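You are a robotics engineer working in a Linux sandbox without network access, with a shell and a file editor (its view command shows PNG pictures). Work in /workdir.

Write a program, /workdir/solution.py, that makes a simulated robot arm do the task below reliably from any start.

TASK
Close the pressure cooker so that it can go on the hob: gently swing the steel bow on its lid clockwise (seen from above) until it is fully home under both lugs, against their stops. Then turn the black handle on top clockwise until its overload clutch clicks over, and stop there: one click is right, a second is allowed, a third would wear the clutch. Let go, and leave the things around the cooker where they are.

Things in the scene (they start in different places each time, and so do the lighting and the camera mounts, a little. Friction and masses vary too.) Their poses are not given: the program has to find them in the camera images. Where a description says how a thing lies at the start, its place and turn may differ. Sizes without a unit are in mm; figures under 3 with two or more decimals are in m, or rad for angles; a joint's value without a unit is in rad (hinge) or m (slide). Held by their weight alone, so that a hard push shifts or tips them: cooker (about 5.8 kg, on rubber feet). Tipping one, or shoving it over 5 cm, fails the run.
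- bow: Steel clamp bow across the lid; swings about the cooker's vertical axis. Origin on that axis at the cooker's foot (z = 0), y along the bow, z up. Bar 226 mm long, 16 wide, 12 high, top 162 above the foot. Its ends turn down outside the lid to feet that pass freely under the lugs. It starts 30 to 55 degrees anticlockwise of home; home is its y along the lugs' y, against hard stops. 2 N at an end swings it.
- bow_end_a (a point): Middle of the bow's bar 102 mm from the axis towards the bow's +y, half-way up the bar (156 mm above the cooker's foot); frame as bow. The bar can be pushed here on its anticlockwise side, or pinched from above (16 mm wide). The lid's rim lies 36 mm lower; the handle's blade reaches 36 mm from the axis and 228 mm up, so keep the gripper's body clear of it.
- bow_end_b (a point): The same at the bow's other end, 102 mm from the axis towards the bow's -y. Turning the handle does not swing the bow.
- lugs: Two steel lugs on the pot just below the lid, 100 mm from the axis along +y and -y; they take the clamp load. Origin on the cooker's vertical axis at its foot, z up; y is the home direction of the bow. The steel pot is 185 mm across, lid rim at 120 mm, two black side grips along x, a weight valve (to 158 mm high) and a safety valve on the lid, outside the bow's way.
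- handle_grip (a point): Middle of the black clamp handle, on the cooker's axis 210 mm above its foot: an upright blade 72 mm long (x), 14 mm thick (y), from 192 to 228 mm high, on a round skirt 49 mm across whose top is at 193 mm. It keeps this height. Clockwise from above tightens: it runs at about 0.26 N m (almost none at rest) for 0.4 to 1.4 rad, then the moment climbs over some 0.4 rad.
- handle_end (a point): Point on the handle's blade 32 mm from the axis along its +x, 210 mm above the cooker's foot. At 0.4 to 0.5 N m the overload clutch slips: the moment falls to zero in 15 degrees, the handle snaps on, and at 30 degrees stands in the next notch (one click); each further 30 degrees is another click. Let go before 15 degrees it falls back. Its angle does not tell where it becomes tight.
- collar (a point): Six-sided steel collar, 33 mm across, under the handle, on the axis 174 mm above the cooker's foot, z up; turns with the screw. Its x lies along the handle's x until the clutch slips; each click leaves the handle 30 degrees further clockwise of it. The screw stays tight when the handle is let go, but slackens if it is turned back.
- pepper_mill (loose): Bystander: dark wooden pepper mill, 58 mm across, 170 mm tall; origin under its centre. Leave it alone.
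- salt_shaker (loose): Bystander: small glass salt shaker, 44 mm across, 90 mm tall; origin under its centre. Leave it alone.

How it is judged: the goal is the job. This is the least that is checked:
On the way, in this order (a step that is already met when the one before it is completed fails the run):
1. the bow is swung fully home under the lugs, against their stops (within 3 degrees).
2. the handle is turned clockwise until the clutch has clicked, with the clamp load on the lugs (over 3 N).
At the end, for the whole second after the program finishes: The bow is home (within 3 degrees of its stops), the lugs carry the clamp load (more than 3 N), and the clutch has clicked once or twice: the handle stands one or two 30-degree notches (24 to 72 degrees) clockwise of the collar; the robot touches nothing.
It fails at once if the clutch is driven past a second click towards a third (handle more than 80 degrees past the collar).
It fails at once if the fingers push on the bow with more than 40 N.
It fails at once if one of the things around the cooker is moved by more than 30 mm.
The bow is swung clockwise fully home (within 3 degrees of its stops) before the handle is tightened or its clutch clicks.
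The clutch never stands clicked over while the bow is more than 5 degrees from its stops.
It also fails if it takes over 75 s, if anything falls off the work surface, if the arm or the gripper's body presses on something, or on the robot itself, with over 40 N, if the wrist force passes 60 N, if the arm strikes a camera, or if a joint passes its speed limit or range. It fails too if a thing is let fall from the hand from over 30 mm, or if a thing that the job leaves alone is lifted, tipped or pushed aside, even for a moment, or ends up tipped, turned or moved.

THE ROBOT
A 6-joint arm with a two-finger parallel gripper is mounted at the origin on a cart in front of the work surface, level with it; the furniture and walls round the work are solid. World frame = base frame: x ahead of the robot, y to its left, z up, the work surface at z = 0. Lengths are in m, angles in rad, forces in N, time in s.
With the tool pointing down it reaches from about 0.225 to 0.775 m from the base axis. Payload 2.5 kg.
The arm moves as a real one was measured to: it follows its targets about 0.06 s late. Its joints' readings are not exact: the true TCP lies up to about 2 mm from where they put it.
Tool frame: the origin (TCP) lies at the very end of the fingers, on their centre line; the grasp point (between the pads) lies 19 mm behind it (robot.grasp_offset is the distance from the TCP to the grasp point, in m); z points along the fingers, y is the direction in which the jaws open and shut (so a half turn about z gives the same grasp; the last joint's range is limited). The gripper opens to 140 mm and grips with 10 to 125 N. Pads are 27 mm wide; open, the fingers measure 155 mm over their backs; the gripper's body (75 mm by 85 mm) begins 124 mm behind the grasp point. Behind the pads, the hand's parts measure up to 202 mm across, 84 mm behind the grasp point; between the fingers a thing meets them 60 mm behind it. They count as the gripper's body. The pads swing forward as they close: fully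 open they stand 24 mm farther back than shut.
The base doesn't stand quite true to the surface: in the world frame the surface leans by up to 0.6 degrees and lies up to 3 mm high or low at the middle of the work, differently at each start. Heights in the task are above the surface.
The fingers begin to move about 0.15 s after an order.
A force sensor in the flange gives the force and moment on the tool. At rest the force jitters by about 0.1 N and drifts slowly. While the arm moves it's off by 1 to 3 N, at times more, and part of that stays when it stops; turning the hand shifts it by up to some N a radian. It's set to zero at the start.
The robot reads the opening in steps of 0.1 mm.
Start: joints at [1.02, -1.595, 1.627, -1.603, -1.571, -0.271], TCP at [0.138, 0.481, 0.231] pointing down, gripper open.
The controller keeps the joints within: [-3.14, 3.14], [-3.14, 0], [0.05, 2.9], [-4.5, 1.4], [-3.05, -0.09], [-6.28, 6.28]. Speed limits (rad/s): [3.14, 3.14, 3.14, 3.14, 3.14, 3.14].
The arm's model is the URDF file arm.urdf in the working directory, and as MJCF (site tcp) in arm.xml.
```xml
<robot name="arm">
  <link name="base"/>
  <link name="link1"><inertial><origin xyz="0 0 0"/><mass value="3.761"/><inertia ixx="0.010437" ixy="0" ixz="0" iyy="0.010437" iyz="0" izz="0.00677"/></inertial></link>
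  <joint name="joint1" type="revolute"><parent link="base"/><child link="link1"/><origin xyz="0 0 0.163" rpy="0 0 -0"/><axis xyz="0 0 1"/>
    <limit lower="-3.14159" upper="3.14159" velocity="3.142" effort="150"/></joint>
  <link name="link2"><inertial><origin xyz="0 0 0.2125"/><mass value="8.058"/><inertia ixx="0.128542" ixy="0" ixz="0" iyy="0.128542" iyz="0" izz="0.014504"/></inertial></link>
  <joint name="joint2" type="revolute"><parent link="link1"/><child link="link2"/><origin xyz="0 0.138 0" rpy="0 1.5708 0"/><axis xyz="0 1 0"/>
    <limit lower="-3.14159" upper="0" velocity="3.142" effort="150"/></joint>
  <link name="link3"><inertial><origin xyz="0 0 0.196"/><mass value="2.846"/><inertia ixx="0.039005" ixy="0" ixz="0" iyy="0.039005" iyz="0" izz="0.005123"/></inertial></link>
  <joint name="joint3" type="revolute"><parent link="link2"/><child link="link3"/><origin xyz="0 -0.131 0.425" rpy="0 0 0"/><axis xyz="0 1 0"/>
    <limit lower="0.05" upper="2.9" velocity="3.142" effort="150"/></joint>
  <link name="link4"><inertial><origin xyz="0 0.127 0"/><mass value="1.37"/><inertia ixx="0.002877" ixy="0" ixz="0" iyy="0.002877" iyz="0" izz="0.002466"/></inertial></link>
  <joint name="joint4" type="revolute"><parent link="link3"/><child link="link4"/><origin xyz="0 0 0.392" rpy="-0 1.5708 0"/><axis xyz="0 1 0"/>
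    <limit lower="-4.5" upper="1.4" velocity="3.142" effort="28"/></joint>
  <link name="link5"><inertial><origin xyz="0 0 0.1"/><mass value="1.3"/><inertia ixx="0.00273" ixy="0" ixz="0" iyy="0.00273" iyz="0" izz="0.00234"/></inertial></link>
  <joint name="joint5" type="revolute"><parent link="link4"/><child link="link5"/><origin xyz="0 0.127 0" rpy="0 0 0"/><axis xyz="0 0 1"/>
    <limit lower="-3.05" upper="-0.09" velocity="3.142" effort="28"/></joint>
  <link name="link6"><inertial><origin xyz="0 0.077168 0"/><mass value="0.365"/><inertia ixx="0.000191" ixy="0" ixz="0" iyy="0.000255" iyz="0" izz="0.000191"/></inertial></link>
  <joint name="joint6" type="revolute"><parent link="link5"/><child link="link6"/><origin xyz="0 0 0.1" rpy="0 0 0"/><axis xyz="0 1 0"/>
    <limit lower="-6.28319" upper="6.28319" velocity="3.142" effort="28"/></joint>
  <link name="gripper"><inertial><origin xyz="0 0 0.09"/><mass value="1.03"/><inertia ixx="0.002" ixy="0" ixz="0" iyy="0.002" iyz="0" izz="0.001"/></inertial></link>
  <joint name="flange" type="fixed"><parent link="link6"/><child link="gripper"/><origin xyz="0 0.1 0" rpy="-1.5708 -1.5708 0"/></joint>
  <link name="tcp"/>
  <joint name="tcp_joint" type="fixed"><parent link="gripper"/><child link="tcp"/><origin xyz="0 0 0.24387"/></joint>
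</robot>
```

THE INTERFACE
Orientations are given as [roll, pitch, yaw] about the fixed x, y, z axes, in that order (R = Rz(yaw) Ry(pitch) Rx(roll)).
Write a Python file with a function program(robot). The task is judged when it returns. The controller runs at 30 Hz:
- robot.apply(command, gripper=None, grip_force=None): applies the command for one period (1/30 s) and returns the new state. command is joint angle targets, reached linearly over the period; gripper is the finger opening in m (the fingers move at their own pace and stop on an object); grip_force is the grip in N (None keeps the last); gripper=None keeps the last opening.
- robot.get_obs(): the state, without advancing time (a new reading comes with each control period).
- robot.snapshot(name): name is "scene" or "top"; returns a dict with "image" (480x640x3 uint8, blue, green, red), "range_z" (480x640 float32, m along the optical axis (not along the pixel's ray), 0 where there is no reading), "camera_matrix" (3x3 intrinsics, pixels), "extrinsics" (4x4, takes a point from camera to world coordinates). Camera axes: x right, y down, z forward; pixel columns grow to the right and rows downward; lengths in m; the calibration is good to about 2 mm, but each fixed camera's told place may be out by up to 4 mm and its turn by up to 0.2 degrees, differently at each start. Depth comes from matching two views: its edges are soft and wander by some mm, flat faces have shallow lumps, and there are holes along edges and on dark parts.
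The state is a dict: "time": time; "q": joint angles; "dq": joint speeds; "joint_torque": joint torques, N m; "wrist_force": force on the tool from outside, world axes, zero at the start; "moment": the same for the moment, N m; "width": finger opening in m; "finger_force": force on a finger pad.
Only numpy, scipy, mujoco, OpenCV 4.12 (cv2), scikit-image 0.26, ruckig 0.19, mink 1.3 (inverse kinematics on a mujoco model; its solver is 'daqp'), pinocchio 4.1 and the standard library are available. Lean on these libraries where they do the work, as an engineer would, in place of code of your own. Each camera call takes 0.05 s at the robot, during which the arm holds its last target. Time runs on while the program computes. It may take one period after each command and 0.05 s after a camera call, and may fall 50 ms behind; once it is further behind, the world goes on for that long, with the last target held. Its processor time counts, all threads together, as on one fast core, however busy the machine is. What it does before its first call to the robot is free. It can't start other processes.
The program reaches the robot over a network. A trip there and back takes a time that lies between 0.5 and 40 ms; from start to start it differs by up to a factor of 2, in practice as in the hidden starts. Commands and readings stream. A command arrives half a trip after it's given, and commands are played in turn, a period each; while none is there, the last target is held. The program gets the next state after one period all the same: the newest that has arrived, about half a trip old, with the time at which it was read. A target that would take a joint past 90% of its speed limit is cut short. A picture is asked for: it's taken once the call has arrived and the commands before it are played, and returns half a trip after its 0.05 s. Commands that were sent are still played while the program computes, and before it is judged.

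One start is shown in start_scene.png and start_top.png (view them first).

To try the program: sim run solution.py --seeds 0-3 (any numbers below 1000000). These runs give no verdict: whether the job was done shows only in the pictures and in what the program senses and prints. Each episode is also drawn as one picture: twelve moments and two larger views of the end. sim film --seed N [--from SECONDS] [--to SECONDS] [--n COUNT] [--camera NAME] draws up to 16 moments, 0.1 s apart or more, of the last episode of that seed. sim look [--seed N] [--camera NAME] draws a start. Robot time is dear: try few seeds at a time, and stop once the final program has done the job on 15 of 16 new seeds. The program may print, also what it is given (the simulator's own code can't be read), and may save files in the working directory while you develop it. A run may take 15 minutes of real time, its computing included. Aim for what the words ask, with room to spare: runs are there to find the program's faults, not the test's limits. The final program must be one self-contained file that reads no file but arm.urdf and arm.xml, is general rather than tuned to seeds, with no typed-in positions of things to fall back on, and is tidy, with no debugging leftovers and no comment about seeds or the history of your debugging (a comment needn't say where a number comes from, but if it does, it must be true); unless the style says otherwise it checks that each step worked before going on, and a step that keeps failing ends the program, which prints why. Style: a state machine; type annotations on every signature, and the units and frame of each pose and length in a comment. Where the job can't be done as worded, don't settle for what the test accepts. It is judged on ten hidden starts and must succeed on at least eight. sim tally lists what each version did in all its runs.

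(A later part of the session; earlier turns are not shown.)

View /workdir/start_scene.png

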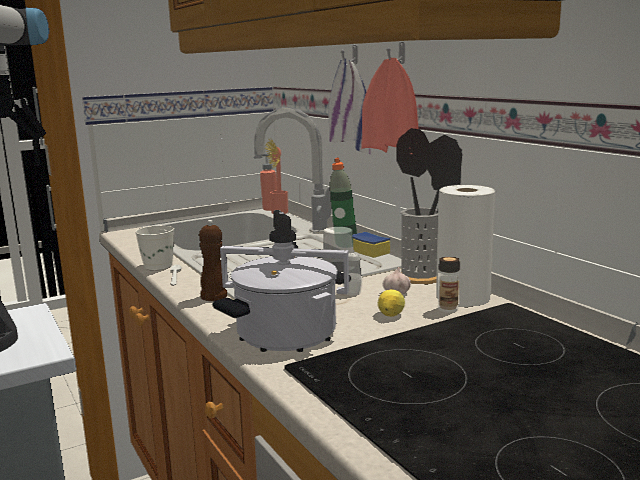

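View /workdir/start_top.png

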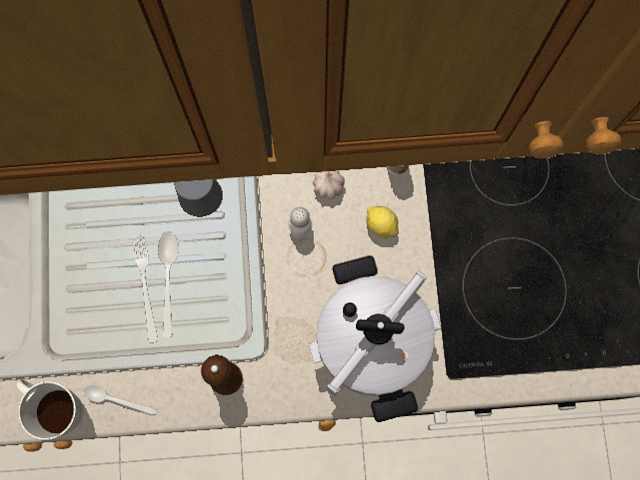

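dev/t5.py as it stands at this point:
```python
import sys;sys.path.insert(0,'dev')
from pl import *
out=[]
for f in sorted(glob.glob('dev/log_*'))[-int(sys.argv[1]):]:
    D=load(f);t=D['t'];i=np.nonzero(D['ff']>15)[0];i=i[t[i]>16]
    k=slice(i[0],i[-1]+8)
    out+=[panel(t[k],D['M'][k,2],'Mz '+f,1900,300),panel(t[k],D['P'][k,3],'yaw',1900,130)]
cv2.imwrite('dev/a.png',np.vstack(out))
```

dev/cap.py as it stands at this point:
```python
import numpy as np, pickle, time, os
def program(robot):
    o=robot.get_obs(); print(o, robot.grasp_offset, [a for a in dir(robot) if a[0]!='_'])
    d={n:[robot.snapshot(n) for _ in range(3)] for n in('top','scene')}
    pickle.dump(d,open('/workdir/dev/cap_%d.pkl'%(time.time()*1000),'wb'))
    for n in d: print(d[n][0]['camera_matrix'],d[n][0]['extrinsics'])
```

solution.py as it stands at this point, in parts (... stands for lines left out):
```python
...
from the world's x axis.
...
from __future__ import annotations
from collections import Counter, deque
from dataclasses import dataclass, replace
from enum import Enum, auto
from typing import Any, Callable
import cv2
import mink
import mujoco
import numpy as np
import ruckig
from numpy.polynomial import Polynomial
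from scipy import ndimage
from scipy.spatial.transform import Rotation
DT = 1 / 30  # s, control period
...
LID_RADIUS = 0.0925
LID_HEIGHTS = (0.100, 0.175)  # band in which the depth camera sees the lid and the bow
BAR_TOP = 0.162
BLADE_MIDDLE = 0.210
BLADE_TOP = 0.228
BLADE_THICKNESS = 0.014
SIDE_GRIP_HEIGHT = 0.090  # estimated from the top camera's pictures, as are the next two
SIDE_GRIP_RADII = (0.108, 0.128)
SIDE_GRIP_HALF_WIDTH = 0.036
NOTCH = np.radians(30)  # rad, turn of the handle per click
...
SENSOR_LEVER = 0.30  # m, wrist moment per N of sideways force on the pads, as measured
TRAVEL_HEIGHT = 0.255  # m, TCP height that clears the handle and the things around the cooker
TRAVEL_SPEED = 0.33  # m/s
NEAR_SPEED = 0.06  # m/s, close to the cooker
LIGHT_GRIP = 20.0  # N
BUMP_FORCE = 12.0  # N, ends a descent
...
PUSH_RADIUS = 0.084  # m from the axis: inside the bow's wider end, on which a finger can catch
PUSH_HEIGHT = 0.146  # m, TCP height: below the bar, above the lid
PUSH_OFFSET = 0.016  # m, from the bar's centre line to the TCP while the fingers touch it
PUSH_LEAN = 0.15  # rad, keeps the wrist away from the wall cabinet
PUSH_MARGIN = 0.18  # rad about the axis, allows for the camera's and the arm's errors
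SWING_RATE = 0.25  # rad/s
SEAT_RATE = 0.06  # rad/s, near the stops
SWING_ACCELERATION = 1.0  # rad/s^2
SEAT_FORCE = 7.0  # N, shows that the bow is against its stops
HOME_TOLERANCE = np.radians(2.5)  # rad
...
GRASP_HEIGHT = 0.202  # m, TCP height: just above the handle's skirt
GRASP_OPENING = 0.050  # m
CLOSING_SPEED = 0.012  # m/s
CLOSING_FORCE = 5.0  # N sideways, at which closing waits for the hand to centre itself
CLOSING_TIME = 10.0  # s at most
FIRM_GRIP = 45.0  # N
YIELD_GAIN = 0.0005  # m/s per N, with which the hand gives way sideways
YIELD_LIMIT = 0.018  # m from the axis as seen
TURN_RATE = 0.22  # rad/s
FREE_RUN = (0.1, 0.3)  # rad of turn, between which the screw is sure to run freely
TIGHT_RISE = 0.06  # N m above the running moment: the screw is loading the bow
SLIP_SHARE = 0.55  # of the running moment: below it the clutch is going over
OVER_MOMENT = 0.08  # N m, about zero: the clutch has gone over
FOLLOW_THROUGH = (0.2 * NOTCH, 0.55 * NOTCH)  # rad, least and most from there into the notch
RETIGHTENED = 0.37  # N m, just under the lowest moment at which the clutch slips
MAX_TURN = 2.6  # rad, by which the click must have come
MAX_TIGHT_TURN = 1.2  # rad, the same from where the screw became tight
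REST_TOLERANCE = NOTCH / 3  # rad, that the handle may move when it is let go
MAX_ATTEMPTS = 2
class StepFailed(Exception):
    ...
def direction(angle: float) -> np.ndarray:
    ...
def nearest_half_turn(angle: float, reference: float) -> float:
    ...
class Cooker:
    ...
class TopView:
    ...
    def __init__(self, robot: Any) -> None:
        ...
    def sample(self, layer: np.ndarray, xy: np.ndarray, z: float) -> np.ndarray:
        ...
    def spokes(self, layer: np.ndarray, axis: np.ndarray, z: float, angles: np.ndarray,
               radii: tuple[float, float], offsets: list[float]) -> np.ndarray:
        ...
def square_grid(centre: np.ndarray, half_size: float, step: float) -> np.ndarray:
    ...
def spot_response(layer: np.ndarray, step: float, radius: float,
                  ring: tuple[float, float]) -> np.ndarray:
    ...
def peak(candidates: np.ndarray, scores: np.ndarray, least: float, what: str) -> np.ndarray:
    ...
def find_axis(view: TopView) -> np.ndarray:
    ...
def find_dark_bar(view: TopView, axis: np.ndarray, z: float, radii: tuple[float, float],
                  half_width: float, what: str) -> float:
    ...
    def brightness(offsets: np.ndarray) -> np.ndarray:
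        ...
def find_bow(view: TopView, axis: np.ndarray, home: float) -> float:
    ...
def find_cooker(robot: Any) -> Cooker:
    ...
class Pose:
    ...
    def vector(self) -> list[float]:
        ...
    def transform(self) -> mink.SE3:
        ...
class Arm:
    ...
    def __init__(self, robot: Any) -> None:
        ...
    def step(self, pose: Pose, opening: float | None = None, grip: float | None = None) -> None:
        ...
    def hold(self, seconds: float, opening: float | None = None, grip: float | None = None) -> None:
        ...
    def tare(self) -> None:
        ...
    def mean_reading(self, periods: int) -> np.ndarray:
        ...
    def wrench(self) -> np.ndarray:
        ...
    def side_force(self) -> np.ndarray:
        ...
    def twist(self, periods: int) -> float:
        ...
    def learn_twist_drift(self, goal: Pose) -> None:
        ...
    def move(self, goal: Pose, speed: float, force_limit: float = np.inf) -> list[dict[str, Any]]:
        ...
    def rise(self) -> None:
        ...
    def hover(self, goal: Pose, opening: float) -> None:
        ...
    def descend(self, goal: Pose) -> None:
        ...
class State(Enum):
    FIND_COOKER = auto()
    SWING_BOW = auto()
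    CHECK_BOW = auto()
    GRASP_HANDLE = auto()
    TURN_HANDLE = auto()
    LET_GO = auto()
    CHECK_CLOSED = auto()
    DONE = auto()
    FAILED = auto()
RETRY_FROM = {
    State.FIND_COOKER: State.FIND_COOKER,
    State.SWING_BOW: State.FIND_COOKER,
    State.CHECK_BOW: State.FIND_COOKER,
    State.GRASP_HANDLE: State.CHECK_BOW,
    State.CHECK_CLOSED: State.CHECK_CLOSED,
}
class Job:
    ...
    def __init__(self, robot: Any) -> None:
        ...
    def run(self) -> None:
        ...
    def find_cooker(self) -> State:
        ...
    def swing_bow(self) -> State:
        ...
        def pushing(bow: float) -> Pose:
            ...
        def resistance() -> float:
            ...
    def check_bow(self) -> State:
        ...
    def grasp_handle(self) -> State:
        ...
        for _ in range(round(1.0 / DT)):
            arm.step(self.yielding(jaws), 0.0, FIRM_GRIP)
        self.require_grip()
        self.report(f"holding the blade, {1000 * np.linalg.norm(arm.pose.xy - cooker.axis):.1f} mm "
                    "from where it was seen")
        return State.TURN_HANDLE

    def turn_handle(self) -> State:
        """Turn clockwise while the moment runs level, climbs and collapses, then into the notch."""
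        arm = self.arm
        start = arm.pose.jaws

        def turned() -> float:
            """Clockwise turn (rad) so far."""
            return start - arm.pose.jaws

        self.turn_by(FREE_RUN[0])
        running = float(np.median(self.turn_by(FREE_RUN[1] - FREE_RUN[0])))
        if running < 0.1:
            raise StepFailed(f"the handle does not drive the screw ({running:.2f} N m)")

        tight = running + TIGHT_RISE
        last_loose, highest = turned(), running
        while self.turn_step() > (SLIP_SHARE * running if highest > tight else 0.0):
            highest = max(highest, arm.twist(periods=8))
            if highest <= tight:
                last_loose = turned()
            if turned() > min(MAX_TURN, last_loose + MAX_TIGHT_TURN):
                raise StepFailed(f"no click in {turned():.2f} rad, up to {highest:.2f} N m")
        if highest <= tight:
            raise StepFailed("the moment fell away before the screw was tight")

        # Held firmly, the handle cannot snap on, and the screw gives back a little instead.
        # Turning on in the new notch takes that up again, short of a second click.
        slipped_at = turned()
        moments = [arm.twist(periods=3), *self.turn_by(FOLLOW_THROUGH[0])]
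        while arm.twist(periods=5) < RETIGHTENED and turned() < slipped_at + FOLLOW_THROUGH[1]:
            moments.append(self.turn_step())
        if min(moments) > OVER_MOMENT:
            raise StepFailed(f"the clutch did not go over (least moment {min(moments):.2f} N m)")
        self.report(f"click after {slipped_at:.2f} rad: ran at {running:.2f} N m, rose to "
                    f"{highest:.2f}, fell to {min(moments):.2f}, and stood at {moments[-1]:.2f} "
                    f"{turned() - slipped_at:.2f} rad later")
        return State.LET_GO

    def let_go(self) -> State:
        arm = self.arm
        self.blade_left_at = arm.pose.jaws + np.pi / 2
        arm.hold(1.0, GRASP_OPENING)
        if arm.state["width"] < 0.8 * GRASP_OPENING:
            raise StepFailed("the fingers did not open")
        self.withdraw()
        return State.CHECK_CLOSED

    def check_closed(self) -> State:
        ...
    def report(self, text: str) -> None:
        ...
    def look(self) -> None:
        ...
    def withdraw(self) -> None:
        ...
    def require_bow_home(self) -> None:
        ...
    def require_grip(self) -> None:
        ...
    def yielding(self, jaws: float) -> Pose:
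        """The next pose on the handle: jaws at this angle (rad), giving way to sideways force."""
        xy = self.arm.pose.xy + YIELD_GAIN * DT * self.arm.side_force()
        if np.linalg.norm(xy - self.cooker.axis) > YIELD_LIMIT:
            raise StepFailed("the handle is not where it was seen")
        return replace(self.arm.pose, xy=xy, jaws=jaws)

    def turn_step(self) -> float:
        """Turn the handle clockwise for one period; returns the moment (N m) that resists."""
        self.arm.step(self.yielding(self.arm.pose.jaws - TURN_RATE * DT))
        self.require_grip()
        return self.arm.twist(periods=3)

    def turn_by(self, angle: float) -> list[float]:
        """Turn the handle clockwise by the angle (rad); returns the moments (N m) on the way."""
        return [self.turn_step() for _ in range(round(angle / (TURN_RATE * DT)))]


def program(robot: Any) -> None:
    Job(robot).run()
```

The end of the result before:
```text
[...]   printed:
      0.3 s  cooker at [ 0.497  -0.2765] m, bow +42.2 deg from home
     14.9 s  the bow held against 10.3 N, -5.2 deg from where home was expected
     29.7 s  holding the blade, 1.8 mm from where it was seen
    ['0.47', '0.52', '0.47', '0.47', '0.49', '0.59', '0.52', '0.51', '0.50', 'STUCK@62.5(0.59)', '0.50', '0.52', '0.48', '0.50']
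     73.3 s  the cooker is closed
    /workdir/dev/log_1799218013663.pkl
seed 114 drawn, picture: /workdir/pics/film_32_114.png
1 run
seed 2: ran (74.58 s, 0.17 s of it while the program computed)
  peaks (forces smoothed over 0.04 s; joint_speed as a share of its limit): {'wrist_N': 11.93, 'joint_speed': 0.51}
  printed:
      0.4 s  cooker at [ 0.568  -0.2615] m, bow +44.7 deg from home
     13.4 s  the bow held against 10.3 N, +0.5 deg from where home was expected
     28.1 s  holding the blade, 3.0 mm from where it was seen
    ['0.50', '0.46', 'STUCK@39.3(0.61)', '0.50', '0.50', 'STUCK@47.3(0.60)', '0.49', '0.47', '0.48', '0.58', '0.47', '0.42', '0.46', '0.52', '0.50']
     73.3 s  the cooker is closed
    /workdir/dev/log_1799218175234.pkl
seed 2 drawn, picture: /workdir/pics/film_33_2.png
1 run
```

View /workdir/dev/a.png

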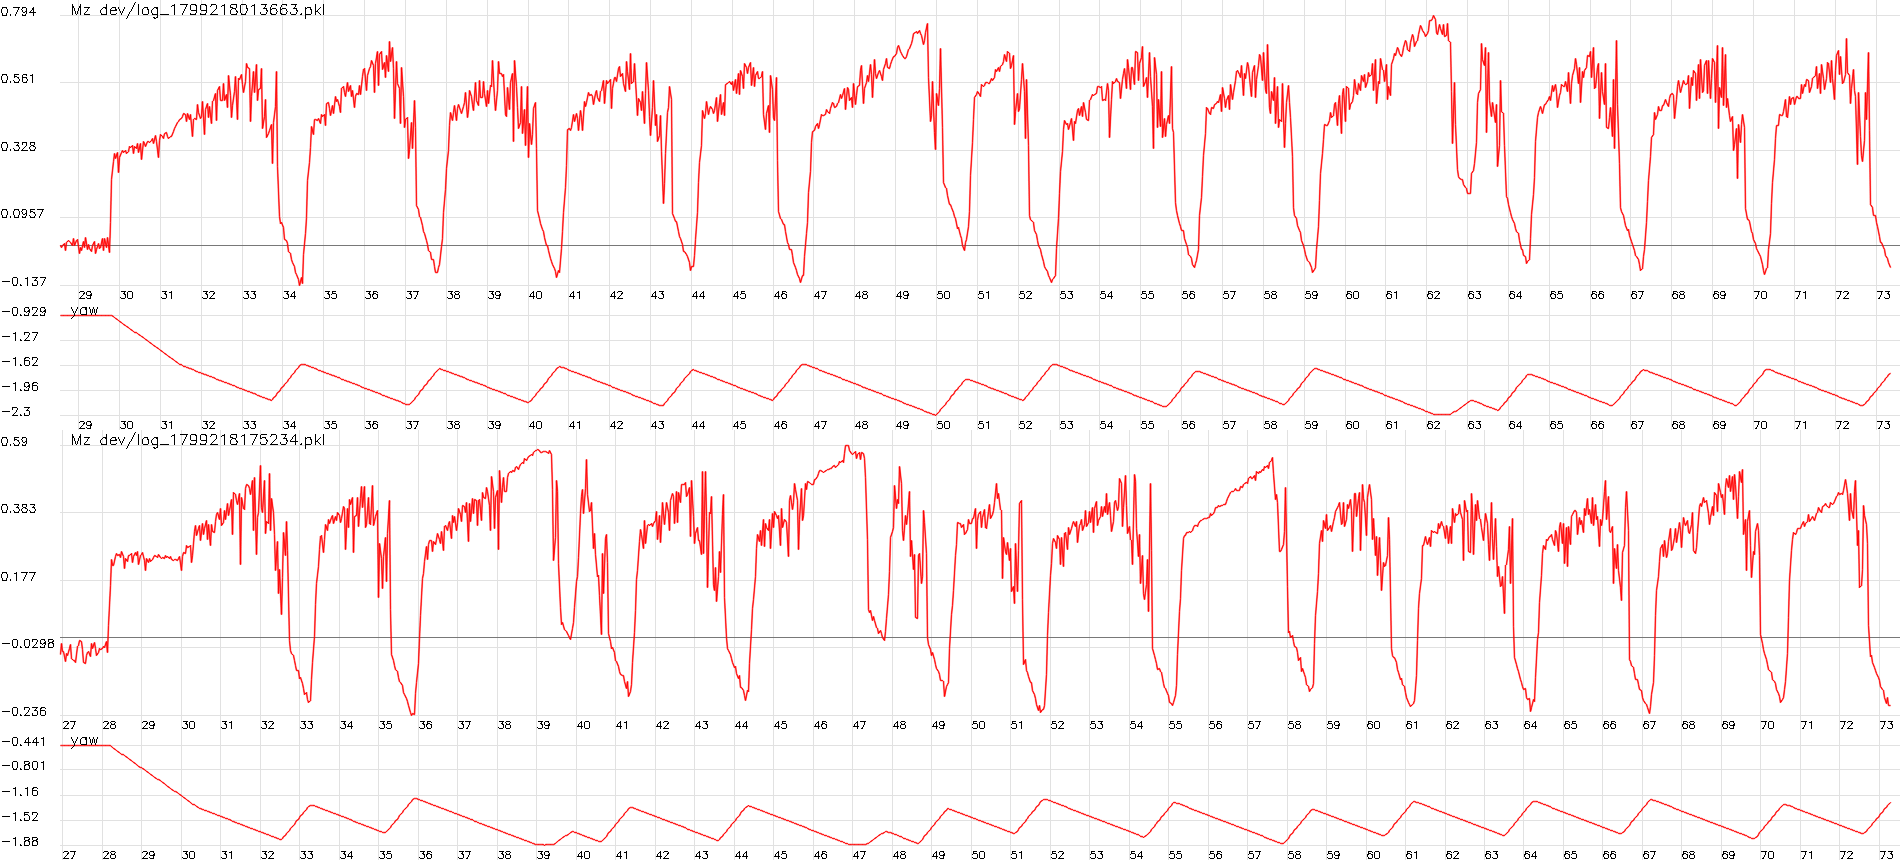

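```bash
cd /workdir; python3 - <<'E'
s=open('solution.py').read()
def r(a,b):
    global s
    assert s.count(a)==1,a
    s=s.replace(a,b)
r("FREE_RUN = (0.1, 0.3)  # rad of turn, between which the screw is sure to run freely\n",
  "TAKE_UP = 0.12  # rad of turn that takes up the give in the pads\nFREE_RUN = 0.18  # rad after that, in which the screw is sure to run freely\n")
r("SLIP_SHARE =","""STUCK_MOMENT = 0.55  # N m, above the clutch's rating: it sticks, and frees itself when unloaded
EASE_BACK = 0.3  # rad, turned back to unload it
MAX_EASINGS = 4
SLIP_SHARE =""")
a=s.index("    def turn_handle(self)");b=s.index("    def let_go(self)")
s=s[:a]+'''    def turn_handle(self) -> State:
        """Turn clockwise until the clutch goes over, then on into the next notch."""
        arm = self.arm
        self.turn_until_slip()

        # Held firmly, the handle cannot snap on, and the screw gives back a little instead.
        # Turning on in the new notch takes that up again, short of a second click.
        farthest = arm.pose.jaws - FOLLOW_THROUGH[1]
        moments = [arm.twist(periods=3), *self.turn_by(FOLLOW_THROUGH[0])]
        while arm.twist(periods=5) < RETIGHTENED and arm.pose.jaws > farthest:
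            moments.append(self.turn_step())
        if min(moments) > OVER_MOMENT:
            raise StepFailed(f"the clutch did not go over (least moment {min(moments):.2f} N m)")
        self.report(f"click: the moment fell to {min(moments):.2f} N m "
                    f"and came back to {moments[-1]:.2f}")
        return State.LET_GO

'''+s[b:]
a=s.index("    def turn_step(self)");b=s.index("\n\ndef program")
s=s[:a]+'''    def turn_step(self, rate: float = TURN_RATE) -> float:
        """Turn the handle clockwise (rad/s) for one period; returns the resisting moment (N m)."""
        self.arm.step(self.yielding(self.arm.pose.jaws - rate * DT))
        self.require_grip()
        return self.arm.twist(periods=3)

    def turn_by(self, angle: float, rate: float = TURN_RATE) -> list[float]:
        """Turn the handle clockwise by the angle (rad); returns the moments (N m) on the way."""
        return [self.turn_step(np.sign(angle) * rate)
                for _ in range(round(abs(angle) / (rate * DT)))]

    def turn_until_slip(self) -> None:
        """Turn clockwise while the moment runs level and then climbs, until it collapses."""
        arm = self.arm
        start = arm.pose.jaws
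        self.turn_by(TAKE_UP)
        running = float(np.median(self.turn_by(FREE_RUN)))
        if running < 0.1:
            raise StepFailed(f"the handle does not drive the screw ({running:.2f} N m)")

        tight = running + TIGHT_RISE
        highest, easings = running, 0
        turned = last_loose = start - arm.pose.jaws  # rad, clockwise
        while self.turn_step() > (SLIP_SHARE * running if highest > tight else 0.0):
            turned = start - arm.pose.jaws
            highest = max(highest, arm.twist(periods=8))
            if highest <= tight:
                last_loose = turned
            if turned > min(MAX_TURN, last_loose + MAX_TIGHT_TURN):
                raise StepFailed(f"no click in {turned:.2f} rad, up to {highest:.2f} N m")
            if arm.twist(periods=5) > STUCK_MOMENT:
                if easings == MAX_EASINGS:
                    raise StepFailed("the clutch keeps sticking")
                easings += 1
                self.report("the clutch sticks: easing the handle back")
                self.turn_by(-EASE_BACK, 2 * TURN_RATE)
                self.turn_by(TAKE_UP)
        if highest <= tight:
            raise StepFailed("the moment fell away before the screw was tight")
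        self.report(f"the clutch slips after {turned:.2f} rad: the screw ran at {running:.2f} N m "
                    f"and rose to {highest:.2f}")
'''+s[b:]
open('solution.py','w').write(s)
E
cat > dev/force.py <<'E'
import sys
sys.path[:0]=['/workdir','/workdir/dev']
import solution as S, log
S.STUCK_MOMENT=0.45
rep=S.Job.report
def report(s,t):
    if 'sticks' in t: S.STUCK_MOMENT=0.55
    rep(s,t)
S.Job.report=report
def program(robot): log.program(robot)
E
sim run dev/force.py --seeds 114; python3 dev/t5.py 1
```

View /workdir/dev/a.png

```text
seed 114: ran (47.19 s, 0.37 s of it while the program computed)
  peaks (forces smoothed over 0.04 s; joint_speed as a share of its limit): {'wrist_N': 10.39, 'joint_speed': 0.58}
  printed:
      0.3 s  cooker at [ 0.497  -0.2765] m, bow +42.2 deg from home
     14.9 s  the bow held against 10.3 N, -5.2 deg from where home was expected
     19.1 s  cooker at [ 0.497  -0.2765] m, bow +0.2 deg from home
     32.5 s  holding the blade, 1.8 mm from where it was seen
     37.3 s  the clutch sticks: easing the handle back
     40.2 s  the clutch slips after 1.25 rad: the screw ran at 0.27 N m and rose to 0.50
     40.8 s  click: the moment fell to -0.12 N m and came back to 0.39
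     45.8 s  cooker at [ 0.497  -0.2765] m, bow +0.2 deg from home
     45.8 s  the handle stands +2.8 deg from where it was let go
     45.8 s  the cooker is closed
    /workdir/dev/log_1799218320393.pkl
seed 114 drawn, picture: /workdir/pics/film_34_114.png
1 run
```

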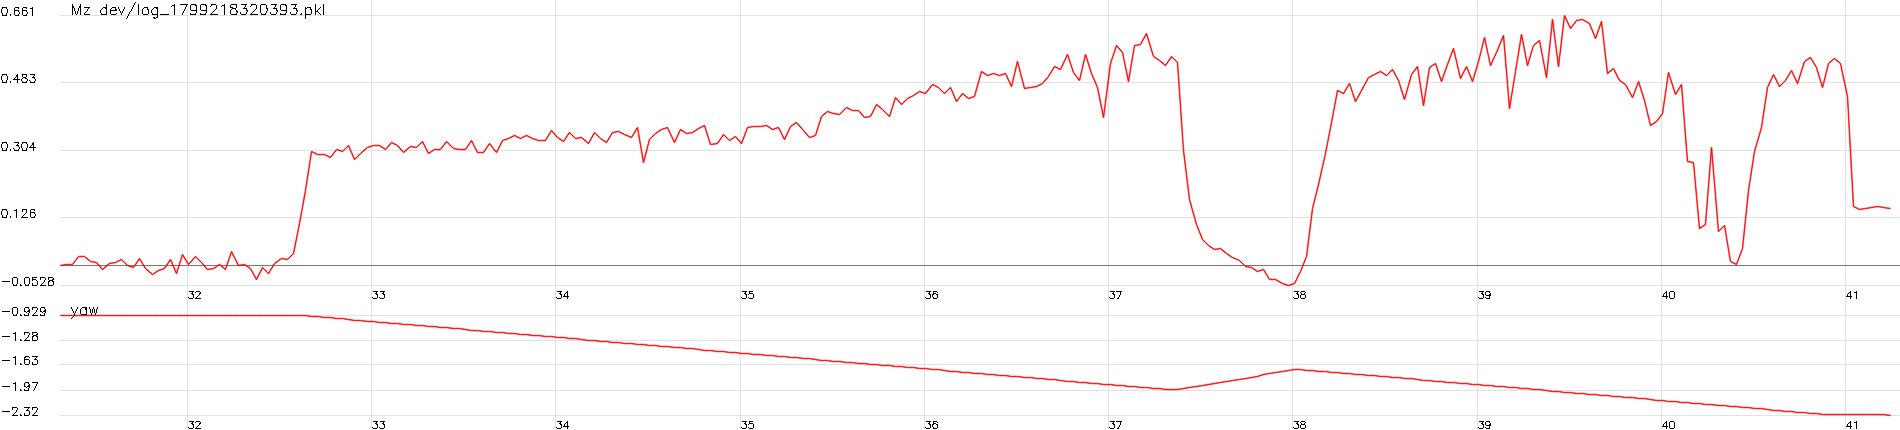

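```bash
cd /workdir; cat solution.py; awk 'length>100' solution.py
```

```text
"""Close the pressure cooker: swing the bow home, then turn the handle until its clutch clicks once.

The top camera finds the cooker; the wrist's force sensor feels the bow's stops and the click.
Units are m, rad, N, N m and s. Positions are in the world (base) frame unless a comment says
otherwise, heights are above the work surface, and angles run anticlockwise, seen from above,
from the world's x axis.
"""
from __future__ import annotations

from collections import Counter, deque
from dataclasses import dataclass, replace
from enum import Enum, auto
from typing import Any, Callable

import cv2
import mink
import mujoco
import numpy as np
import ruckig
from numpy.polynomial import Polynomial
from scipy import ndimage
from scipy.spatial.transform import Rotation

DT = 1 / 30  # s, control period

# The cooker: m, heights above its foot, radii from its axis.
LID_RADIUS = 0.0925
LID_HEIGHTS = (0.100, 0.175)  # band in which the depth camera sees the lid and the bow
BAR_TOP = 0.162
BLADE_MIDDLE = 0.210
BLADE_TOP = 0.228
BLADE_THICKNESS = 0.014
SIDE_GRIP_HEIGHT = 0.090  # estimated from the top camera's pictures, as are the next two
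SIDE_GRIP_RADII = (0.108, 0.128)
SIDE_GRIP_HALF_WIDTH = 0.036
NOTCH = np.radians(30)  # rad, turn of the handle per click

# The arm.
SENSOR_LEVER = 0.30  # m, wrist moment per N of sideways force on the pads, as measured
TRAVEL_HEIGHT = 0.255  # m, TCP height that clears the handle and the things around the cooker
TRAVEL_SPEED = 0.33  # m/s
NEAR_SPEED = 0.06  # m/s, close to the cooker
LIGHT_GRIP = 20.0  # N
BUMP_FORCE = 12.0  # N, ends a descent

# Swinging the bow with the back of the shut fingers.
PUSH_RADIUS = 0.084  # m from the axis: inside the bow's wider end, on which a finger can catch
PUSH_HEIGHT = 0.146  # m, TCP height: below the bar, above the lid
PUSH_OFFSET = 0.016  # m, from the bar's centre line to the TCP while the fingers touch it
PUSH_LEAN = 0.15  # rad, keeps the wrist away from the wall cabinet
PUSH_MARGIN = 0.18  # rad about the axis, allows for the camera's and the arm's errors
SWING_RATE = 0.25  # rad/s
SEAT_RATE = 0.06  # rad/s, near the stops
SWING_ACCELERATION = 1.0  # rad/s^2
SEAT_FORCE = 7.0  # N, shows that the bow is against its stops
HOME_TOLERANCE = np.radians(2.5)  # rad

# Turning the handle.
GRASP_HEIGHT = 0.202  # m, TCP height: just above the handle's skirt
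GRASP_OPENING = 0.050  # m
CLOSING_SPEED = 0.012  # m/s
CLOSING_FORCE = 5.0  # N sideways, at which closing waits for the hand to centre itself
CLOSING_TIME = 10.0  # s at most
FIRM_GRIP = 45.0  # N
YIELD_GAIN = 0.0005  # m/s per N, with which the hand gives way sideways
YIELD_LIMIT = 0.018  # m from the axis as seen
TURN_RATE = 0.22  # rad/s
TAKE_UP = 0.12  # rad of turn that takes up the give in the pads
FREE_RUN = 0.18  # rad after that, in which the screw is sure to run freely
TIGHT_RISE = 0.06  # N m above the running moment: the screw is loading the bow
STUCK_MOMENT = 0.55  # N m, above the clutch's rating: it sticks, and frees itself when unloaded
EASE_BACK = 0.3  # rad, turned back to unload it
MAX_EASINGS = 4
SLIP_SHARE = 0.55  # of the running moment: below it the clutch is going over
OVER_MOMENT = 0.08  # N m, about zero: the clutch has gone over
FOLLOW_THROUGH = (0.2 * NOTCH, 0.55 * NOTCH)  # rad, least and most from there into the notch
RETIGHTENED = 0.37  # N m, just under the lowest moment at which the clutch slips
MAX_TURN = 2.6  # rad, by which the click must have come
MAX_TIGHT_TURN = 1.2  # rad, the same from where the screw became tight
REST_TOLERANCE = NOTCH / 3  # rad, that the handle may move when it is let go

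MAX_ATTEMPTS = 2


class StepFailed(Exception):
    """A step did not work; the text says why."""


def direction(angle: float) -> np.ndarray:
    """Horizontal unit vector (x, y) at the angle."""
    return np.array([np.cos(angle), np.sin(angle)])


def nearest_half_turn(angle: float, reference: float) -> float:
    """The angle, changed by whole half turns to lie as near to the reference as it can."""
    return reference + (angle - reference + np.pi / 2) % np.pi - np.pi / 2


# ---------------------------------------------------------------- seeing


@dataclass(frozen=True)
class Cooker:
    axis: np.ndarray  # m, world x, y
    home: float  # rad, direction of the lug on the left as the robot sees it
    bow: float  # rad, direction of the bow's end that belongs under that lug
    blade: float  # rad, direction of the handle's blade, up to a half turn


class TopView:
    """The mean of a few pictures from the top camera, looked up by world position."""

    def __init__(self, robot: Any) -> None:
        shots = [robot.snapshot("top") for _ in range(3)]
        self.intrinsics = shots[0]["camera_matrix"]
        self.rotation = shots[0]["extrinsics"][:3, :3]  # camera to world
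        self.origin = shots[0]["extrinsics"][:3, 3]  # m, world
        value = np.mean([shot["image"].max(axis=2) for shot in shots], axis=0)
        self.brightness = np.log(value + 10)  # differences do not depend on the lighting
        ranges = np.array([shot["range_z"] for shot in shots])
        readings = (ranges > 0).sum(axis=0)
        depth = ranges.sum(axis=0) / np.maximum(readings, 1)
        depth = depth[tuple(ndimage.distance_transform_edt(
            readings == 0, return_distances=False, return_indices=True))]
        rows, columns = np.indices(depth.shape)
        rays = np.dstack([columns, rows, np.ones_like(rows)]) @ np.linalg.inv(self.intrinsics).T
        self.height = self.origin[2] + depth * (rays @ self.rotation[2])  # m, world z per pixel

    def sample(self, layer: np.ndarray, xy: np.ndarray, z: float) -> np.ndarray:
        """The layer's values at the pixels that show the world points xy (..., 2) at height z."""
        points = np.concatenate([xy, np.full_like(xy[..., :1], z)], axis=-1)
        pixels = (points - self.origin) @ self.rotation @ self.intrinsics.T
        row_column = np.stack([pixels[..., 1], pixels[..., 0]]) / pixels[..., 2]
        return ndimage.map_coordinates(layer, row_column, order=1, mode="nearest")

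    def spokes(self, layer: np.ndarray, axis: np.ndarray, z: float, angles: np.ndarray,
               radii: tuple[float, float], offsets: list[float]) -> np.ndarray:
        """The layer along lines beside a diameter through the axis, at height z.

        The lines span the radii (m) on both sides of the axis and lie the offsets (m) to the
        diameter's left. The result's indices are [angle, offset, place along the line].
        """
        half = np.linspace(*radii, 16)
        local = np.concatenate([-half, half]) + 1j * np.array(offsets)[:, None]
        turned = local * np.exp(1j * angles)[:, None, None]
        return self.sample(layer, axis + np.stack([turned.real, turned.imag], axis=-1), z)


def square_grid(centre: np.ndarray, half_size: float, step: float) -> np.ndarray:
    """World x, y (m) of a square grid about the centre, shaped (n, n, 2)."""
    ticks = np.arange(-half_size, half_size + step / 2, step)
    return centre + np.dstack(np.meshgrid(ticks, ticks))


def spot_response(layer: np.ndarray, step: float, radius: float,
                  ring: tuple[float, float]) -> np.ndarray:
    """Mean over a disc less the mean over a ring round it; step is the cell size (all m)."""
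    cells = int(ring[1] / step)
    distance = step * np.hypot(*np.mgrid[-cells:cells + 1, -cells:cells + 1])
    inner, outer = distance <= radius, (distance >= ring[0]) & (distance <= ring[1])
    return cv2.filter2D(layer, -1, inner / inner.sum() - outer / outer.sum())


def peak(candidates: np.ndarray, scores: np.ndarray, least: float, what: str) -> np.ndarray:
    """The candidate with the best score, which must reach the least score."""
    if scores.max() < least:
        raise StepFailed(f"cannot see {what} (score {scores.max():.3f}, {least} needed)")
    return candidates[np.unravel_index(scores.argmax(), scores.shape)]


def find_axis(view: TopView) -> np.ndarray:
    """World x, y (m) of the cooker's axis: the lid by its height, then the handle's steel cap."""
    grid = square_grid(np.zeros(2), 0.8, 0.004)  # all that the arm can reach
    height = view.sample(view.height, grid, 0.125)
    lid = ((height > LID_HEIGHTS[0]) & (height < LID_HEIGHTS[1])).astype(float)
    rough = peak(grid, spot_response(lid, 0.004, LID_RADIUS, (0.1, 0.125)), 0.55, "the lid")

    grid = square_grid(rough, 0.035, 0.0005)
    cap = spot_response(view.sample(view.brightness, grid, BLADE_TOP), 0.0005, 0.0045,
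                        (0.006, 0.013))
    cap[np.linalg.norm(grid - rough, axis=-1) > 0.018] = 0
    return peak(grid, cap, 0.6, "the cap on the handle")


def find_dark_bar(view: TopView, axis: np.ndarray, z: float, radii: tuple[float, float],
                  half_width: float, what: str) -> float:
    """Direction (rad, up to a half turn) of a black part that shows on both sides of the axis.

    It lies at height z, has the half width, and stands out between the radii (all m).
    """
    angles = np.radians(np.arange(0, 180, 0.25))

    def brightness(offsets: np.ndarray) -> np.ndarray:
        lines = view.spokes(view.brightness, axis, z, angles, radii, [*offsets, *-offsets])
        return lines.mean(axis=(1, 2))

    outside = brightness(half_width + np.linspace(0.001, 0.007, 4))
    inside = brightness(half_width - np.linspace(0.001, 0.007, 4))
    contrast = ndimage.gaussian_filter1d(outside - inside, 4, mode="wrap")
    return float(peak(angles, contrast, 0.35, what))


def find_bow(view: TopView, axis: np.ndarray, home: float) -> float:
    """Direction (rad) of the bow: a ridge in the depth picture, refined on the bar's edges."""
    angles = home + np.radians(np.arange(-20, 75, 0.5))
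    left, middle, right = view.spokes(view.height, axis, BAR_TOP, angles, (0.065, 0.105),
                                      [0.016, 0, -0.016]).mean(axis=2).T
    rough = peak(angles, middle - np.maximum(left, right), 0.006, "the bow")

    angles = rough + np.radians(np.arange(-5, 5, 0.1))
    offsets = np.arange(-0.012, 0.0121, 0.001)
    lines = view.spokes(view.brightness, axis, BAR_TOP, angles, (0.050, 0.108), list(offsets))
    # Averaged along the lines, the bar's edges are sharpest when the lines run parallel to them.
    edges = np.diff(lines, axis=1)
    sharpness = (edges.mean(axis=2) ** 2).sum(axis=1)
    return float(angles[ndimage.gaussian_filter1d(sharpness, 3).argmax()])


def find_cooker(robot: Any) -> Cooker:
    """Measure the cooker with the top camera; the arm must be out of the way."""
    view = TopView(robot)
    axis = find_axis(view)
    side_grips = find_dark_bar(view, axis, SIDE_GRIP_HEIGHT, SIDE_GRIP_RADII,
                               SIDE_GRIP_HALF_WIDTH, "the side grips")
    # The end that swings to the left lug comes from the robot's side, clear of the wall cabinet.
    home = nearest_half_turn(side_grips + np.pi / 2, np.pi / 2)
    blade = find_dark_bar(view, axis, BLADE_MIDDLE, (0.028, 0.034), BLADE_THICKNESS / 2 + 0.001,
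                          "the handle's blade")
    return Cooker(axis, home, find_bow(view, axis, home), blade)


# ---------------------------------------------------------------- moving


@dataclass(frozen=True)
class Pose:
    """The hand, pointing down."""

    xy: np.ndarray  # m, world x, y of the TCP
    z: float  # m, world z of the TCP
    jaws: float  # rad, direction in which the jaws open; not wrapped
    lean: float = 0.0  # rad, tilt of the wrist towards the world's -x

    def vector(self) -> list[float]:
        return [*self.xy, self.z, self.jaws, self.lean]

    def transform(self) -> mink.SE3:
        """Tool frame to world frame."""
        turn = Rotation.from_euler("yzy", [np.pi, self.jaws - np.pi / 2, -self.lean])
        return mink.SE3.from_rotation_and_translation(
            mink.SO3.from_matrix(turn.as_matrix()), np.array([*self.xy, self.z]))


class Arm:
    """Streams hand poses to the robot and keeps its latest readings."""

    def __init__(self, robot: Any) -> None:
        self.robot = robot
        self.state = robot.get_obs()
        self.kinematics = mink.Configuration(mujoco.MjModel.from_xml_path("arm.xml"))
        self.kinematics.update(self.state["q"])
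        self.task = mink.FrameTask("tcp", "site", position_cost=1.0, orientation_cost=0.3)
        tcp = self.kinematics.get_transform_frame_to_world("tcp", "site").as_matrix()
        self.pose = Pose(tcp[:2, 3], tcp[2, 3], np.arctan2(tcp[1, 1], tcp[0, 1]))  # last target
        self.zero = np.zeros(6)  # N and N m, world axes
        self.twist_drift = Polynomial([0.0])  # N m against the last joint's angle
        self.readings: deque[np.ndarray] = deque(maxlen=8)  # latest wrist forces and moments

    def step(self, pose: Pose, opening: float | None = None, grip: float | None = None) -> None:
        """Command the pose, and the opening (m) and grip (N) if given, for one period."""
        self.task.set_target(pose.transform())
        for _ in range(3):
            velocity = mink.solve_ik(self.kinematics, [self.task], DT, "daqp", damping=1e-6)
            self.kinematics.integrate_inplace(velocity, DT)
        if np.linalg.norm(self.task.compute_error(self.kinematics)) > 0.002:
            raise StepFailed("the hand cannot reach its target")
        self.pose = pose
        self.state = self.robot.apply(self.kinematics.q, gripper=opening, grip_force=grip)
        self.readings.append(np.concatenate([self.state["wrist_force"], self.state["moment"]]))

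    def hold(self, seconds: float, opening: float | None = None, grip: float | None = None) -> None:
        for _ in range(round(seconds / DT)):
            self.step(self.pose, opening, grip)

    def tare(self) -> None:
        """Come to rest and take the force sensor's reading as its zero."""
        self.hold(0.5)
        self.zero = self.mean_reading(periods=8)

    def mean_reading(self, periods: int) -> np.ndarray:
        return np.mean(list(self.readings)[-periods:], axis=0)

    def wrench(self) -> np.ndarray:
        """Force (N) and moment (N m) on the tool since the last tare, world axes."""
        return self.mean_reading(periods=2) - self.zero

    def side_force(self) -> np.ndarray:
        """World x, y force (N) on the pads, from the moment, which drifts less than the force."""
        moment = self.wrench()[3:]
        return np.array([-moment[1], moment[0]]) / SENSOR_LEVER

    def twist(self, periods: int) -> float:
        """Mean moment (N m) about the vertical, less the drift that learn_twist_drift found."""
        return float(self.mean_reading(periods)[5] - self.twist_drift(self.state["q"][5]))

    def learn_twist_drift(self, goal: Pose) -> None:
        """Turn the free hand to the goal, noting how the sensor's zero follows the last joint."""
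        states = self.move(goal, NEAR_SPEED)
        self.twist_drift = Polynomial.fit([state["q"][5] for state in states],
                                          [state["moment"][2] for state in states], 5)

    def move(self, goal: Pose, speed: float, force_limit: float = np.inf) -> list[dict[str, Any]]:
        """Move in a straight line at up to speed (m/s) and return the robot's states on the way.

        A force over the limit (N) is a failure.
        """
        request = ruckig.InputParameter(5)
        request.current_position, request.target_position = self.pose.vector(), goal.vector()
        request.max_velocity = [speed] * 3 + [1.2, 0.5]
        request.max_acceleration = [0.8] * 3 + [3.0, 1.5]
        request.max_jerk = [5.0] * 3 + [15.0, 10.0]
        request.synchronization = ruckig.Synchronization.Phase
        path = ruckig.Trajectory(5)
        ruckig.Ruckig(5).calculate(request, path)
        states = []
        for time in np.arange(DT, path.duration + DT, DT):
            x, y, z, jaws, lean = path.at_time(min(time, path.duration))[0]
            self.step(Pose(np.array([x, y]), z, jaws, lean))
            states.append(self.state)
            if np.linalg.norm(self.wrench()[:3]) > force_limit:
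                raise StepFailed("the hand met something on its way down")
        return states

    def rise(self) -> None:
        self.move(replace(self.pose, z=TRAVEL_HEIGHT), 2 * NEAR_SPEED)

    def hover(self, goal: Pose, opening: float) -> None:
        """Travel to above the goal while the fingers go to the opening (m)."""
        self.step(self.pose, opening, LIGHT_GRIP)
        self.move(replace(goal, z=TRAVEL_HEIGHT), TRAVEL_SPEED)

    def descend(self, goal: Pose) -> None:
        """Come down gently to the goal, and zero the force sensor there."""
        self.tare()
        self.move(goal, NEAR_SPEED, BUMP_FORCE)
        self.tare()


# ---------------------------------------------------------------- the job


class State(Enum):
    FIND_COOKER = auto()
    SWING_BOW = auto()
    CHECK_BOW = auto()
    GRASP_HANDLE = auto()
    TURN_HANDLE = auto()
    LET_GO = auto()
    CHECK_CLOSED = auto()
    DONE = auto()
    FAILED = auto()


# Where to start again after a failure. The turn is never repeated: a click may have been missed.
RETRY_FROM = {
    State.FIND_COOKER: State.FIND_COOKER,
    State.SWING_BOW: State.FIND_COOKER,
    State.CHECK_BOW: State.FIND_COOKER,
    State.GRASP_HANDLE: State.CHECK_BOW,
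    State.CHECK_CLOSED: State.CHECK_CLOSED,
}


class Job:
    """The state machine. Each state's method returns the next state or raises StepFailed."""

    cooker: Cooker  # as last seen
    blade_left_at: float  # rad, direction of the blade when the hand let go

    def __init__(self, robot: Any) -> None:
        self.robot = robot
        self.arm = Arm(robot)
        self.lookout = replace(self.arm.pose, z=TRAVEL_HEIGHT)  # leaves the camera's view free

    def run(self) -> None:
        steps: dict[State, Callable[[], State]] = {
            State.FIND_COOKER: self.find_cooker,
            State.SWING_BOW: self.swing_bow,
            State.CHECK_BOW: self.check_bow,
            State.GRASP_HANDLE: self.grasp_handle,
            State.TURN_HANDLE: self.turn_handle,
            State.LET_GO: self.let_go,
            State.CHECK_CLOSED: self.check_closed,
        }
        failures: Counter[State] = Counter()
        state = State.FIND_COOKER
        while state in steps:
            try:
                state = steps[state]()
            except StepFailed as failure:
                self.report(f"{state.name} failed: {failure}")
                failures[state] += 1
                if state in (State.GRASP_HANDLE, State.TURN_HANDLE):
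                    self.arm.hold(0.8, GRASP_OPENING)
                self.withdraw()
                may_retry = state in RETRY_FROM and failures[state] < MAX_ATTEMPTS
                state = RETRY_FROM[state] if may_retry else State.FAILED
        self.report("the cooker is closed" if state is State.DONE else "gave up")

    def find_cooker(self) -> State:
        self.look()
        self.arm.rise()
        return State.SWING_BOW

    def swing_bow(self) -> State:
        """Push the bow's near end clockwise along its arc until the stops push back."""
        arm, cooker = self.arm, self.cooker
        angle = cooker.bow + PUSH_MARGIN
        jaws_offset = nearest_half_turn(angle + np.pi / 2, arm.pose.jaws) - angle

        def pushing(bow: float) -> Pose:
            """The hand's pose when it touches the bow that stands at this angle (rad)."""
            xy = (cooker.axis + PUSH_RADIUS * direction(bow)
                  + PUSH_OFFSET * direction(bow + np.pi / 2))
            return Pose(xy, PUSH_HEIGHT, bow + jaws_offset, PUSH_LEAN)

        def resistance() -> float:
            """Force (N) with which the bow pushes back along its arc."""
            return float(arm.side_force() @ direction(angle + np.pi / 2))

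        arm.hover(pushing(angle), 0.0)
        arm.descend(pushing(angle))
        rate = 0.0  # rad/s, clockwise
        while resistance() < SEAT_FORCE and angle > cooker.home - PUSH_MARGIN:
            wanted = SWING_RATE if angle > cooker.home + PUSH_MARGIN else SEAT_RATE
            rate += np.clip(wanted - rate, -SWING_ACCELERATION * DT, SWING_ACCELERATION * DT)
            angle -= rate * DT
            arm.step(pushing(angle))
        arm.hold(0.3)
        force = resistance()
        arm.move(pushing(angle + PUSH_MARGIN / 2), NEAR_SPEED)
        if force < 0.7 * SEAT_FORCE:
            raise StepFailed(f"the bow met no stop ({force:.1f} N)")
        self.report(f"the bow held against {force:.1f} N, "
                    f"{np.degrees(angle - cooker.home):+.1f} deg from where home was expected")
        self.withdraw()
        return State.CHECK_BOW

    def check_bow(self) -> State:
        self.look()
        self.require_bow_home()
        return State.GRASP_HANDLE

    def grasp_handle(self) -> State:
        """Close slowly on the blade, giving way so that the hand centres itself, then grip."""
        arm, cooker = self.arm, self.cooker
        jaws = nearest_half_turn(cooker.blade + np.pi / 2, arm.pose.jaws)
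        grasp = Pose(cooker.axis, GRASP_HEIGHT, jaws)
        arm.hover(replace(grasp, jaws=jaws - MAX_TURN), GRASP_OPENING)
        arm.learn_twist_drift(replace(grasp, z=TRAVEL_HEIGHT))
        arm.descend(grasp)

        opening, deadline = GRASP_OPENING, arm.state["time"] + CLOSING_TIME
        while opening > 0.7 * BLADE_THICKNESS:
            if arm.state["time"] > deadline:
                raise StepFailed("the hand does not centre itself on the blade")
            freedom = max(0.0, 1 - np.linalg.norm(arm.side_force()) / CLOSING_FORCE)
            opening -= freedom * CLOSING_SPEED * DT
            arm.step(self.yielding(jaws), opening, LIGHT_GRIP)
        for _ in range(round(1.0 / DT)):
            arm.step(self.yielding(jaws), 0.0, FIRM_GRIP)
        self.require_grip()
        self.report(f"holding the blade, {1000 * np.linalg.norm(arm.pose.xy - cooker.axis):.1f} mm "
                    "from where it was seen")
        return State.TURN_HANDLE

    def turn_handle(self) -> State:
        """Turn clockwise until the clutch goes over, then on into the next notch."""
        arm = self.arm
        self.turn_until_slip()

        # Held firmly, the handle cannot snap on, and the screw gives back a little instead.
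        # Turning on in the new notch takes that up again, short of a second click.
        farthest = arm.pose.jaws - FOLLOW_THROUGH[1]
        moments = [arm.twist(periods=3), *self.turn_by(FOLLOW_THROUGH[0])]
        while arm.twist(periods=5) < RETIGHTENED and arm.pose.jaws > farthest:
            moments.append(self.turn_step())
        if min(moments) > OVER_MOMENT:
            raise StepFailed(f"the clutch did not go over (least moment {min(moments):.2f} N m)")
        self.report(f"click: the moment fell to {min(moments):.2f} N m "
                    f"and came back to {moments[-1]:.2f}")
        return State.LET_GO

    def let_go(self) -> State:
        arm = self.arm
        self.blade_left_at = arm.pose.jaws + np.pi / 2
        arm.hold(1.0, GRASP_OPENING)
        if arm.state["width"] < 0.8 * GRASP_OPENING:
            raise StepFailed("the fingers did not open")
        self.withdraw()
        return State.CHECK_CLOSED

    def check_closed(self) -> State:
        """See that the bow is still home and that the handle was left in a notch, not between."""
        self.look()
        self.require_bow_home()
        fell_back = nearest_half_turn(self.cooker.blade - self.blade_left_at, 0.0)
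        if abs(fell_back) > REST_TOLERANCE:
            raise StepFailed(f"the handle moved {np.degrees(fell_back):+.0f} deg when let go")
        self.report(f"the handle stands {np.degrees(fell_back):+.1f} deg from where it was let go")
        return State.DONE

    def report(self, text: str) -> None:
        print(f"{self.robot.get_obs()['time']:5.1f} s  {text}")

    def look(self) -> None:
        cooker = self.cooker = find_cooker(self.robot)
        self.report(f"cooker at {cooker.axis.round(4)} m, "
                    f"bow {np.degrees(cooker.bow - cooker.home):+.1f} deg from home")

    def withdraw(self) -> None:
        self.arm.rise()
        self.arm.move(self.lookout, TRAVEL_SPEED)

    def require_bow_home(self) -> None:
        if abs(self.cooker.bow - self.cooker.home) > HOME_TOLERANCE:
            raise StepFailed("the bow is not home")

    def require_grip(self) -> None:
        width, force = self.arm.state["width"], self.arm.state["finger_force"]
        if abs(width - BLADE_THICKNESS) > BLADE_THICKNESS / 2 or force < FIRM_GRIP / 2:
            raise StepFailed(f"no grip on the blade ({1000 * width:.1f} mm, {force:.0f} N)")

    def yielding(self, jaws: float) -> Pose:
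        """The next pose on the handle: jaws at this angle (rad), giving way to sideways force."""
        xy = self.arm.pose.xy + YIELD_GAIN * DT * self.arm.side_force()
        if np.linalg.norm(xy - self.cooker.axis) > YIELD_LIMIT:
            raise StepFailed("the handle is not where it was seen")
        return replace(self.arm.pose, xy=xy, jaws=jaws)

    def turn_step(self, rate: float = TURN_RATE) -> float:
        """Turn the handle clockwise (rad/s) for one period; returns the resisting moment (N m)."""
        self.arm.step(self.yielding(self.arm.pose.jaws - rate * DT))
        self.require_grip()
        return self.arm.twist(periods=3)

    def turn_by(self, angle: float, rate: float = TURN_RATE) -> list[float]:
        """Turn the handle clockwise by the angle (rad); returns the moments (N m) on the way."""
        return [self.turn_step(np.sign(angle) * rate)
                for _ in range(round(abs(angle) / (rate * DT)))]

    def turn_until_slip(self) -> None:
        """Turn clockwise while the moment runs level and then climbs, until it collapses."""
        arm = self.arm
        start = arm.pose.jaws
        self.turn_by(TAKE_UP)
        running = float(np.median(self.turn_by(FREE_RUN)))
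        if running < 0.1:
            raise StepFailed(f"the handle does not drive the screw ({running:.2f} N m)")

        tight = running + TIGHT_RISE
        highest, easings = running, 0
        turned = last_loose = start - arm.pose.jaws  # rad, clockwise
        while self.turn_step() > (SLIP_SHARE * running if highest > tight else 0.0):
            turned = start - arm.pose.jaws
            highest = max(highest, arm.twist(periods=8))
            if highest <= tight:
                last_loose = turned
            if turned > min(MAX_TURN, last_loose + MAX_TIGHT_TURN):
                raise StepFailed(f"no click in {turned:.2f} rad, up to {highest:.2f} N m")
            if arm.twist(periods=5) > STUCK_MOMENT:
                if easings == MAX_EASINGS:
                    raise StepFailed("the clutch keeps sticking")
                easings += 1
                self.report("the clutch sticks: easing the handle back")
                self.turn_by(-EASE_BACK, 2 * TURN_RATE)
                self.turn_by(TAKE_UP)
        if highest <= tight:
            raise StepFailed("the moment fell away before the screw was tight")
        self.report(f"the clutch slips after {turned:.2f} rad: the screw ran at {running:.2f} N m "
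                    f"and rose to {highest:.2f}")


def program(robot: Any) -> None:
    Job(robot).run()
```

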